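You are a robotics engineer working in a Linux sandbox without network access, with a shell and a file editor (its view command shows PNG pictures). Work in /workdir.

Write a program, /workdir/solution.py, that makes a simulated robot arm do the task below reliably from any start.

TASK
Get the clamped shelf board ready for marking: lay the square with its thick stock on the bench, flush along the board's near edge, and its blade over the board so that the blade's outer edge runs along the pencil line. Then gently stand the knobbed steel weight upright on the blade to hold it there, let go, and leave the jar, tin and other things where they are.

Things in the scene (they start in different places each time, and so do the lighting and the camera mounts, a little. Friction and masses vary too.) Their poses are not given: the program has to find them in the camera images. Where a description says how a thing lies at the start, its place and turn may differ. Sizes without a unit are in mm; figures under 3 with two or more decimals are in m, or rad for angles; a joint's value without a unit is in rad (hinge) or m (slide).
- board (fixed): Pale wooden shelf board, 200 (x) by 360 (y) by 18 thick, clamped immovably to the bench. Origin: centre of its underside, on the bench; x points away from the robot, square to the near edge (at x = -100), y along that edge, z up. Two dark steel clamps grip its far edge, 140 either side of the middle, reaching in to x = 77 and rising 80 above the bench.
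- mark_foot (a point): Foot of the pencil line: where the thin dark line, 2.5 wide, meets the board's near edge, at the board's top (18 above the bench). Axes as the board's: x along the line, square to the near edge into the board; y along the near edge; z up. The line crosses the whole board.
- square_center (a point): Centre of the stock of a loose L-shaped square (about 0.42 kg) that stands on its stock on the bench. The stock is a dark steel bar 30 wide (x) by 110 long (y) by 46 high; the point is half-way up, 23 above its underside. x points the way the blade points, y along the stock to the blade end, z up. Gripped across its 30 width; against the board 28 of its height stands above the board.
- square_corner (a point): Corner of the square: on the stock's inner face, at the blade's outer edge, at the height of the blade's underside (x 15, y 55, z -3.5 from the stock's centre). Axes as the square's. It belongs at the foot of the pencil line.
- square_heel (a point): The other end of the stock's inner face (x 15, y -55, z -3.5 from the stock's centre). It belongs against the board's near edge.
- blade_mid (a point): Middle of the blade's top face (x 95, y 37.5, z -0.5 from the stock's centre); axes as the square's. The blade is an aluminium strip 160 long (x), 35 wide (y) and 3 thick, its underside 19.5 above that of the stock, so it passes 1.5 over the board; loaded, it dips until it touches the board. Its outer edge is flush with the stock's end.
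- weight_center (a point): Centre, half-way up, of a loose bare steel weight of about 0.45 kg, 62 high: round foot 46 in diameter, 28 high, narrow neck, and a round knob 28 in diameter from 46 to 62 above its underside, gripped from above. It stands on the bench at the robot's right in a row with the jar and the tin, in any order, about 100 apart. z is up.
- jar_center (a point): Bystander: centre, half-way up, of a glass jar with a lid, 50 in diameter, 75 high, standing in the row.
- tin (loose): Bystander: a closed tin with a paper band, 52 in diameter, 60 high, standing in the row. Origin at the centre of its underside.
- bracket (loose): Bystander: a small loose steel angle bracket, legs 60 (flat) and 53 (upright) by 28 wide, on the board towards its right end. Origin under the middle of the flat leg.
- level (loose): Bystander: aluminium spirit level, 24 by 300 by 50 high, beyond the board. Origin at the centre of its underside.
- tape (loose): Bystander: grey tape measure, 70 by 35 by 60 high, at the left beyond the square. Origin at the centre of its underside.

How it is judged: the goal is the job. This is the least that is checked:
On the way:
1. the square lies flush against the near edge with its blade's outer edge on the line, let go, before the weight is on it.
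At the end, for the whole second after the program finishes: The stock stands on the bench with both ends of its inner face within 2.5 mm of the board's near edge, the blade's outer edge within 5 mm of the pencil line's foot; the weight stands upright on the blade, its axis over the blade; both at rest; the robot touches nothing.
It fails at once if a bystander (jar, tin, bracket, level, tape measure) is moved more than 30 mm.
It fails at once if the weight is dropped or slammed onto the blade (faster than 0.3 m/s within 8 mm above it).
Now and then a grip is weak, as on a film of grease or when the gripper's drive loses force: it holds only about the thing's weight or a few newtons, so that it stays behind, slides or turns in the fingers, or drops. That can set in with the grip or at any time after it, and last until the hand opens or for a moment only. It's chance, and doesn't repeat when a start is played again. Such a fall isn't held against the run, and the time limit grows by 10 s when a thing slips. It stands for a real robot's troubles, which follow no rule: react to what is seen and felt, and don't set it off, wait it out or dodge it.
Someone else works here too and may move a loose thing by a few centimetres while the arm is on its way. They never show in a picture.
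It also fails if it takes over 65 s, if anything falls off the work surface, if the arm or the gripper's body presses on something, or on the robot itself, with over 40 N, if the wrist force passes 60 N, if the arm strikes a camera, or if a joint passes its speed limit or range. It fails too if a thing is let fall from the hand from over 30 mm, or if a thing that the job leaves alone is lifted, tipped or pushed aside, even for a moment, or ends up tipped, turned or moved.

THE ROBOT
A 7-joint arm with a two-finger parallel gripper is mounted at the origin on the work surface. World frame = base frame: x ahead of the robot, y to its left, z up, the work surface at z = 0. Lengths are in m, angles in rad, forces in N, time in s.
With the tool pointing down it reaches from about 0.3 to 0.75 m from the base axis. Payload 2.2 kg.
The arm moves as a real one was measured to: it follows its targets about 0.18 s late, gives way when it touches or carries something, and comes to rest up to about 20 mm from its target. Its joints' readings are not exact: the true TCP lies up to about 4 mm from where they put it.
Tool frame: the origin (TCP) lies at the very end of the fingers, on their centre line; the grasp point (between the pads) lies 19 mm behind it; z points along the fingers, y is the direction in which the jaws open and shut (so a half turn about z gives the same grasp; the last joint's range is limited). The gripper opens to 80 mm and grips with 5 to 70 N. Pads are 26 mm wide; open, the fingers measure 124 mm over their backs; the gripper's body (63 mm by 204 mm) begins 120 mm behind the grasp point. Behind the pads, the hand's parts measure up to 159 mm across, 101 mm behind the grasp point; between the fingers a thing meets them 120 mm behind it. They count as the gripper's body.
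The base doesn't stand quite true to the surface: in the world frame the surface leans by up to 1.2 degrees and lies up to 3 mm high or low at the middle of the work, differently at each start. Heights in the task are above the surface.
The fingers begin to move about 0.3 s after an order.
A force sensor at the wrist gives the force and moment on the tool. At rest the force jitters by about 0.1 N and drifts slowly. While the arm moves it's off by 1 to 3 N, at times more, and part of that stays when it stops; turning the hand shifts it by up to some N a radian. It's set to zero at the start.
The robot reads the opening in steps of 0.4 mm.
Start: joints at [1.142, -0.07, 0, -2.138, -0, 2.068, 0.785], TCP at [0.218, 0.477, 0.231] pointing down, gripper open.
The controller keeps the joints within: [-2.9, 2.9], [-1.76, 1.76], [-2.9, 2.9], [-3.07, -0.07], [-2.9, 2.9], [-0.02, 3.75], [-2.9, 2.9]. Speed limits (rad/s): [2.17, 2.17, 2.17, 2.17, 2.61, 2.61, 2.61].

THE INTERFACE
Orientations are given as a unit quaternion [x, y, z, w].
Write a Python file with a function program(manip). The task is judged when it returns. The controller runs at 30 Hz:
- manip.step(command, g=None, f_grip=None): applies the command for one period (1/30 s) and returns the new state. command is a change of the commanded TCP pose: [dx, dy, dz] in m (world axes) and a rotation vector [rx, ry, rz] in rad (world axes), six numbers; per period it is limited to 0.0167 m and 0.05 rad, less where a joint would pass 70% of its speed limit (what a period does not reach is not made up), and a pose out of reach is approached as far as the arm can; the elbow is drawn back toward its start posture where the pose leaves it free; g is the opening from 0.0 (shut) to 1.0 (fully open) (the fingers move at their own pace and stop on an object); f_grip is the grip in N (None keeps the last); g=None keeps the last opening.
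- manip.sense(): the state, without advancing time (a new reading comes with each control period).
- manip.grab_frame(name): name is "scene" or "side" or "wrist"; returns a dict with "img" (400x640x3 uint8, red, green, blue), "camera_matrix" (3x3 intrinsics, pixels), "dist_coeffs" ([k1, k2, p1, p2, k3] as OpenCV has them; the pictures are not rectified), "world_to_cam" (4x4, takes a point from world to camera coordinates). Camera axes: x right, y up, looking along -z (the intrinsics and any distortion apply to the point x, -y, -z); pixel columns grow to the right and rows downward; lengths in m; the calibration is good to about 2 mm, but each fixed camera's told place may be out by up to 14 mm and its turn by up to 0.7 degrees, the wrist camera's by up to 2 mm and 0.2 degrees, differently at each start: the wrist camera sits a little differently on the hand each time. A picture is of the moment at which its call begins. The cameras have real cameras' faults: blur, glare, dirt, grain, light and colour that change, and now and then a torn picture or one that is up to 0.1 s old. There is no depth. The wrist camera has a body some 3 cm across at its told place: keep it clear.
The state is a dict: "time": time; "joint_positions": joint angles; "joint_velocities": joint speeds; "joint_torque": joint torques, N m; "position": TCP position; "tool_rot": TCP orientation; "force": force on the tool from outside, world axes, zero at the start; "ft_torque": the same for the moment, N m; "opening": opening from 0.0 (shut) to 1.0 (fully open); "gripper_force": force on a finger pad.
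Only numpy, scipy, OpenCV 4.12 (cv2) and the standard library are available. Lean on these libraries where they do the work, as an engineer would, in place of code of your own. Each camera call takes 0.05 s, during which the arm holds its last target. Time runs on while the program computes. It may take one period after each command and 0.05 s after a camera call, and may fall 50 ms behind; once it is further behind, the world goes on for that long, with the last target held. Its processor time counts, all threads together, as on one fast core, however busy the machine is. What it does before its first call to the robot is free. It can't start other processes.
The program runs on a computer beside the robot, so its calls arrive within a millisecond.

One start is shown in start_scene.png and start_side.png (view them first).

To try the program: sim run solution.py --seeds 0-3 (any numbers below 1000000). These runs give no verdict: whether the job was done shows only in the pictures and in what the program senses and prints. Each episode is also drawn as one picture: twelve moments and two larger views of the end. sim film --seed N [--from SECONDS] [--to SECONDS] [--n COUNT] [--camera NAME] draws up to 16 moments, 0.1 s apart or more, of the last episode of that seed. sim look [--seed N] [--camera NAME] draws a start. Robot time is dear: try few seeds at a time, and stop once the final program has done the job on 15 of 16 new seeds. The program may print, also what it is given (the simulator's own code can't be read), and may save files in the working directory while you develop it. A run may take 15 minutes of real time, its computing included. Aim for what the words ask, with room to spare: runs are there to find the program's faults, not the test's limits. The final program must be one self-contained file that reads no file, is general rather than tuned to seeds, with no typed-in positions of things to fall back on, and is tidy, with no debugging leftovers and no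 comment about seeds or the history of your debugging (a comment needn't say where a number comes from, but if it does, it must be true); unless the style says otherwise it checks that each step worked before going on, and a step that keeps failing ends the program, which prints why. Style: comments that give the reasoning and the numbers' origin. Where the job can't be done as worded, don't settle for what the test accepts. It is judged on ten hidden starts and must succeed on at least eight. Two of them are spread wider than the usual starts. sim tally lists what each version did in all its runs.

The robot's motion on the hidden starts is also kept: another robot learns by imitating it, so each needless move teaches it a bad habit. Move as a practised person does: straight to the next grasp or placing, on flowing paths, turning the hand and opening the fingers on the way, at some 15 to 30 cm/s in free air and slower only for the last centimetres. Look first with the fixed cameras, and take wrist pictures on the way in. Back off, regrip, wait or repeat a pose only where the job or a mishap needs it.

View /workdir/start_scene.png

View /workdir/start_side.png

```bash
cd /workdir; ls -la; sim --help; sim run --help; sim look --help; sim film --help; python3 -V; nproc
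```

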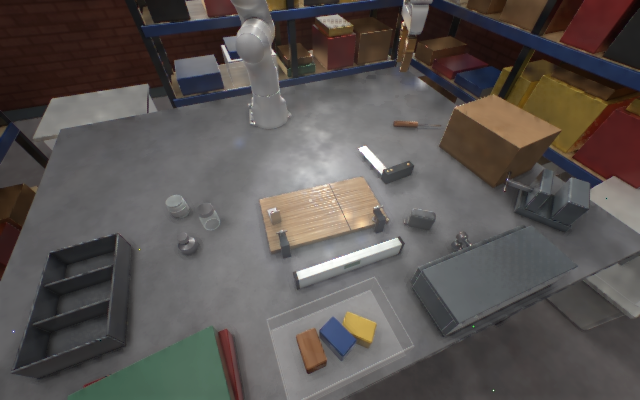

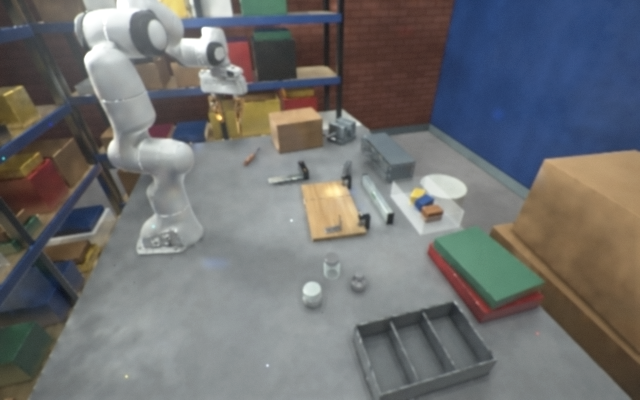

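```text
total 608
drwxr-xr-x  3 agent agent   4096 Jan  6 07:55 .
drwxr-xr-x 23 root  root    4096 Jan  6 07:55 ..
drwxr-xr-x  2 agent agent   4096 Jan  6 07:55 pics
-rw-r--r--  1 agent agent 286292 Jan  1  1970 start_scene.png
-rw-r--r--  1 agent agent 322244 Jan  1  1970 start_side.png
usage: sim [-h] {run,look,film,tally} ...

positional arguments:
  {run,look,film,tally}

options:
  -h, --help            show this help message and exit
usage: sim run [-h] [--seeds SEEDS] [--film] program

positional arguments:
  program

options:
  -h, --help     show this help message and exit
  --seeds SEEDS
  --film
usage: sim look [-h] [--seed SEED] [--camera CAMERA]

options:
  -h, --help       show this help message and exit
  --seed SEED
  --camera CAMERA
usage: sim film [-h] [--seed SEED] [--from START] [--to STOP] [--n N]
                [--camera CAMERA]

options:
  -h, --help       show this help message and exit
  --seed SEED
  --from START
  --to STOP
  --n N
  --camera CAMERA
Python 3.13.15
4
```

```bash
cd /workdir; for s in 0 1 2 3; do sim look --seed $s; done; sim look --seed 0 --camera wrist; ls -la . pics; python3 -c "import cv2,scipy,numpy;print(cv2.__version__,scipy.__version__,numpy.__version__)"; pip list 2>/dev/null
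```

```text
picture: /workdir/pics/look_1.png
picture: /workdir/pics/look_2.png
picture: /workdir/pics/look_3.png
picture: /workdir/pics/look_4.png
picture: /workdir/pics/look_5.png
.:
total 608
drwxr-xr-x  3 agent agent   4096 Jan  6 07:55 .
drwxr-xr-x 23 root  root    4096 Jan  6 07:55 ..
drwxr-xr-x  2 agent agent   4096 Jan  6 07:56 pics
-rw-r--r--  1 agent agent 286292 Jan  1  1970 start_scene.png
-rw-r--r--  1 agent agent 322244 Jan  1  1970 start_side.png

pics:
total 1876
drwxr-xr-x 2 agent agent   4096 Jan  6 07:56 .
drwxr-xr-x 3 agent agent   4096 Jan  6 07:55 ..
-rw-r--r-- 1 agent agent 518286 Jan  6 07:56 look_1.png
-rw-r--r-- 1 agent agent 305435 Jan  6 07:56 look_2.png
-rw-r--r-- 1 agent agent 301376 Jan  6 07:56 look_3.png
-rw-r--r-- 1 agent agent 306910 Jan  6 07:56 look_4.png
-rw-r--r-- 1 agent agent 474256 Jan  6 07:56 look_5.png
4.12.0 1.16.1 2.3.5
```

View /workdir/pics/look_1.png

View /workdir/pics/look_2.png

View /workdir/pics/look_3.png

View /workdir/pics/look_4.png

View /workdir/pics/look_5.png

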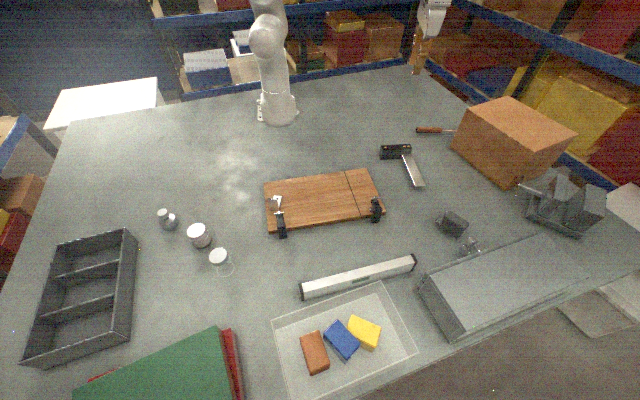

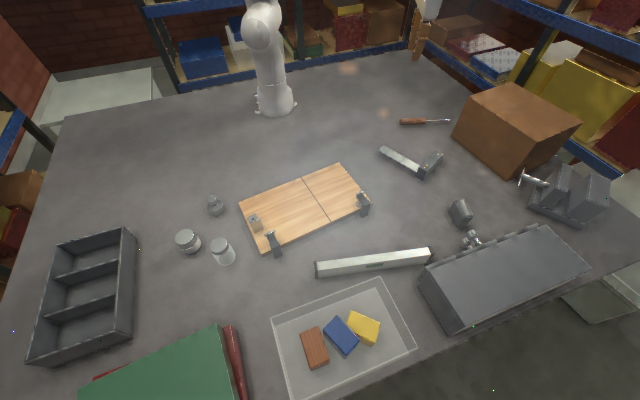

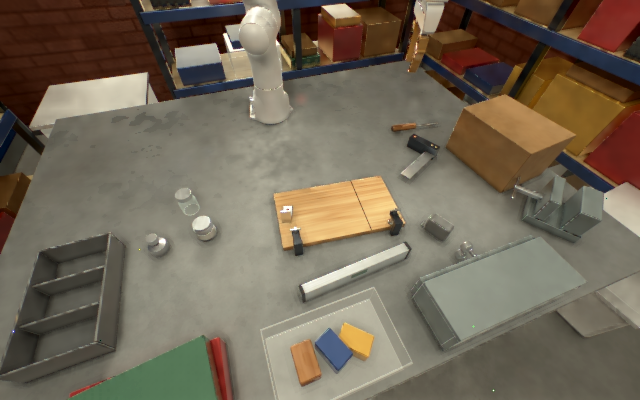

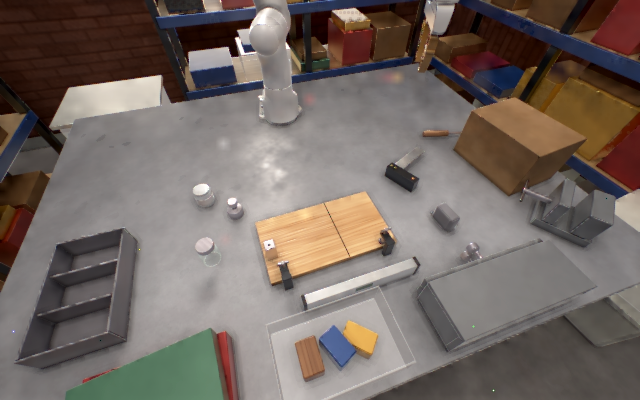

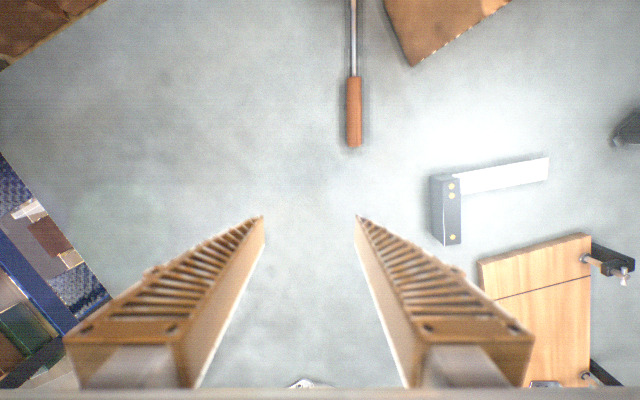

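```bash
mkdir -p /workdir/dev/data; cd /workdir; cat > dev/snap.py <<'E'
import pickle, numpy as np, time, os
def program(manip):
    d={'state':manip.sense()}
    for n in ('scene','side','wrist'):
        d[n]=[manip.grab_frame(n) for _ in range(2)]
    np.set_printoptions(precision=4,suppress=True)
    name='dev/data/snap_%d.pkl'%time.time_ns()
    pickle.dump(d,open(name,'wb'))
    print(name, os.getcwd())
    print(d['state'])
    for n in ('scene','side','wrist'):
        f=d[n][0]; print(n,{k:v for k,v in f.items() if k!='img'}, np.linalg.inv(f['world_to_cam']))
E
time sim run dev/snap.py --seeds 0-1; ls dev/data
```

```text
seed 0: ran (1.6 s)
  peaks (forces smoothed over 0.04 s; joint_speed as a share of its limit): {'wrist_N': 0.03, 'joint_speed': 0.0}
  printed:
    dev/data/snap_1799222235507888773.pkl /workdir
    {'time': 0.0, 'joint_positions': array([ 1.142 , -0.0638,  0.    , -2.1375, -0.    ,  2.068 ,  0.785 ]), 'joint_velocities': array([-0.002 , -0.001 , -0.0014,  0.0001,  0.0009,  0.0029,  0.0004]), 'joint_torque': array([ -0.2089, -28.9555,  -0.1865,  23.1588,   0.5486,   2.5429,
            -0.0148]), 'position': array([0.2181, 0.4771, 0.2281]), 'tool_rot': array([ 0.8414,  0.5405, -0.0024,  0.0015]), 'force': array([0., 0., 0.]), 'ft_torque': array([-0.0036, -0.0023, -0.0054]), 'gripper_force': 0.0, 'opening': 0.9982360248447204}
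    scene {'camera_matrix': array([[274. ,   0. , 319.5],
           [  0. , 274. , 199.5],
           [  0. ,   0. ,   1. ]]), 'dist_coeffs': array([-0.0076,  0.0103,  0.    ,  0.    ,  0.    ]), 'world_to_cam': array([[ 0.3461,  0.938 ,  0.0193, -0.1795],
           [-0.7105,  0.2487,  0.6583,  0.352 ],
           [ 0.6126, -0.2416,  0.7525, -1.2127],
           [ 0.    ,  0.    ,  0.    ,  1.    ]])} [[ 0.3461 -0.7105  0.6126  1.0552]
     [ 0.938   0.2487 -0.2416 -0.2121]
     [ 0.0193  0.6583  0.7525  0.6844]
     [ 0.      0.      0.      1.    ]]
    side {'camera_matrix': array([[293.1111,   0.    , 323.3667],
           [  0.    , 293.1111, 195.9222],
           [  0.    ,   0.    ,   1.    ]]), 'dist_coeffs': array([0., 0., 0., 0., 0.]), 'world_to_cam': array([[ 0.9582, -0.2851, -0.0222, -0.5313],
           [ 0.1822,  0.5488,  0.8159, -0.1396],
           [-0.2204, -0.7859,  0.5778, -1.0706],
           [ 0.    ,  0.    ,  0.    ,  1.    ]])} [[ 0.9582  0.1822 -0.2204  0.2985]
     [-0.2851  0.5488 -0.7859 -0.9162]
     [-0.0222  0.8159  0.5778  0.7207]
     [ 0.      0.      0.      1.    ]]
    wrist {'camera_matrix': array([[225.6333,   0.    , 316.    ],
           [  0.    , 241.1667, 197.    ],
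           [  0.    ,   0.    ,   1.    ]]), 'dist_coeffs': array([0., 0., 0., 0., 0.]), 'world_to_cam': array([[ 0.9099, -0.4148, -0.0008, -0.0074],
           [ 0.401 ,  0.8801, -0.2543, -0.4753],
           [ 0.1062,  0.231 ,  0.9671, -0.5517],
           [ 0.    ,  0.    ,  0.    ,  1.    ]])} [[ 0.9099  0.401   0.1062  0.2559]
     [-0.4148  0.8801  0.231   0.5427]
     [-0.0008 -0.2543  0.9671  0.4127]
     [ 0.      0.      0.      1.    ]]
seed 1: ran (1.6 s)
  peaks (forces smoothed over 0.04 s; joint_speed as a share of its limit): {'wrist_N': 0.03, 'joint_speed': 0.0}
  printed:
    dev/data/snap_1799222235964987283.pkl /workdir
    {'time': 0.0, 'joint_positions': array([ 1.142 , -0.0638,  0.    , -2.1375, -0.    ,  2.068 ,  0.785 ]), 'joint_velocities': array([-0.0018, -0.0001,  0.0021,  0.0018,  0.0015,  0.0021,  0.0007]), 'joint_torque': array([ -0.4882, -28.411 ,  -0.4528,  23.3734,   0.6152,   2.6123,
            -0.0158]), 'position': array([0.2181, 0.4771, 0.228 ]), 'tool_rot': array([ 0.8414,  0.5405, -0.0024,  0.0015]), 'force': array([0., 0., 0.]), 'ft_torque': array([ 0.0053, -0.0121,  0.0036]), 'gripper_force': 0.0, 'opening': 0.9982360248447204}
    scene {'camera_matrix': array([[274. ,   0. , 319.5],
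           [  0. , 274. , 199.5],
           [  0. ,   0. ,   1. ]]), 'dist_coeffs': array([-0.0076,  0.0103,  0.    ,  0.    ,  0.    ]), 'world_to_cam': array([[ 0.3482,  0.9373, -0.0149, -0.1876],
           [-0.7293,  0.2808,  0.6239,  0.4019],
           [ 0.589 , -0.2064,  0.7814, -1.1805],
           [ 0.    ,  0.    ,  0.    ,  1.    ]])} [[ 0.3482 -0.7293  0.589   1.0537]
     [ 0.9373  0.2808 -0.2064 -0.1806]
     [-0.0149  0.6239  0.7814  0.6689]
     [ 0.      0.      0.      1.    ]]
    side {'camera_matrix': array([[293.1111,   0.    , 323.3667],
           [  0.    , 293.1111, 195.9222],
           [  0.    ,   0.    ,   1.    ]]), 'dist_coeffs': array([0., 0., 0., 0., 0.]), 'world_to_cam': array([[ 0.9677, -0.251 , -0.0249, -0.5269],
           [ 0.1663,  0.5609,  0.811 , -0.1353],
           [-0.1896, -0.7889,  0.5845, -1.083 ],
           [ 0.    ,  0.    ,  0.    ,  1.    ]])} [[ 0.9677  0.1663 -0.1896  0.327 ]
     [-0.251   0.5609 -0.7889 -0.9107]
     [-0.0249  0.811   0.5845  0.7296]
     [ 0.      0.      0.      1.    ]]
    wrist {'camera_matrix': array([[225.6333,   0.    , 316.    ],
           [  0.    , 241.1667, 197.    ],
           [  0.    ,   0.    ,   1.    ]]), 'dist_coeffs': array([0., 0., 0., 0., 0.]), 'world_to_cam': array([[ 0.9099, -0.4148, -0.0008, -0.0074],
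           [ 0.401 ,  0.8801, -0.2543, -0.4753],
           [ 0.1062,  0.2311,  0.9671, -0.5517],
           [ 0.    ,  0.    ,  0.    ,  1.    ]])} [[ 0.9099  0.401   0.1062  0.2559]
     [-0.4148  0.8801  0.2311  0.5427]
     [-0.0008 -0.2543  0.9671  0.4127]
     [ 0.      0.      0.      1.    ]]
2 run
snap_1799222235507888773.pkl
snap_1799222235964987283.pkl

real	0m6.087s
user	0m0.039s
sys	0m0.012s
```

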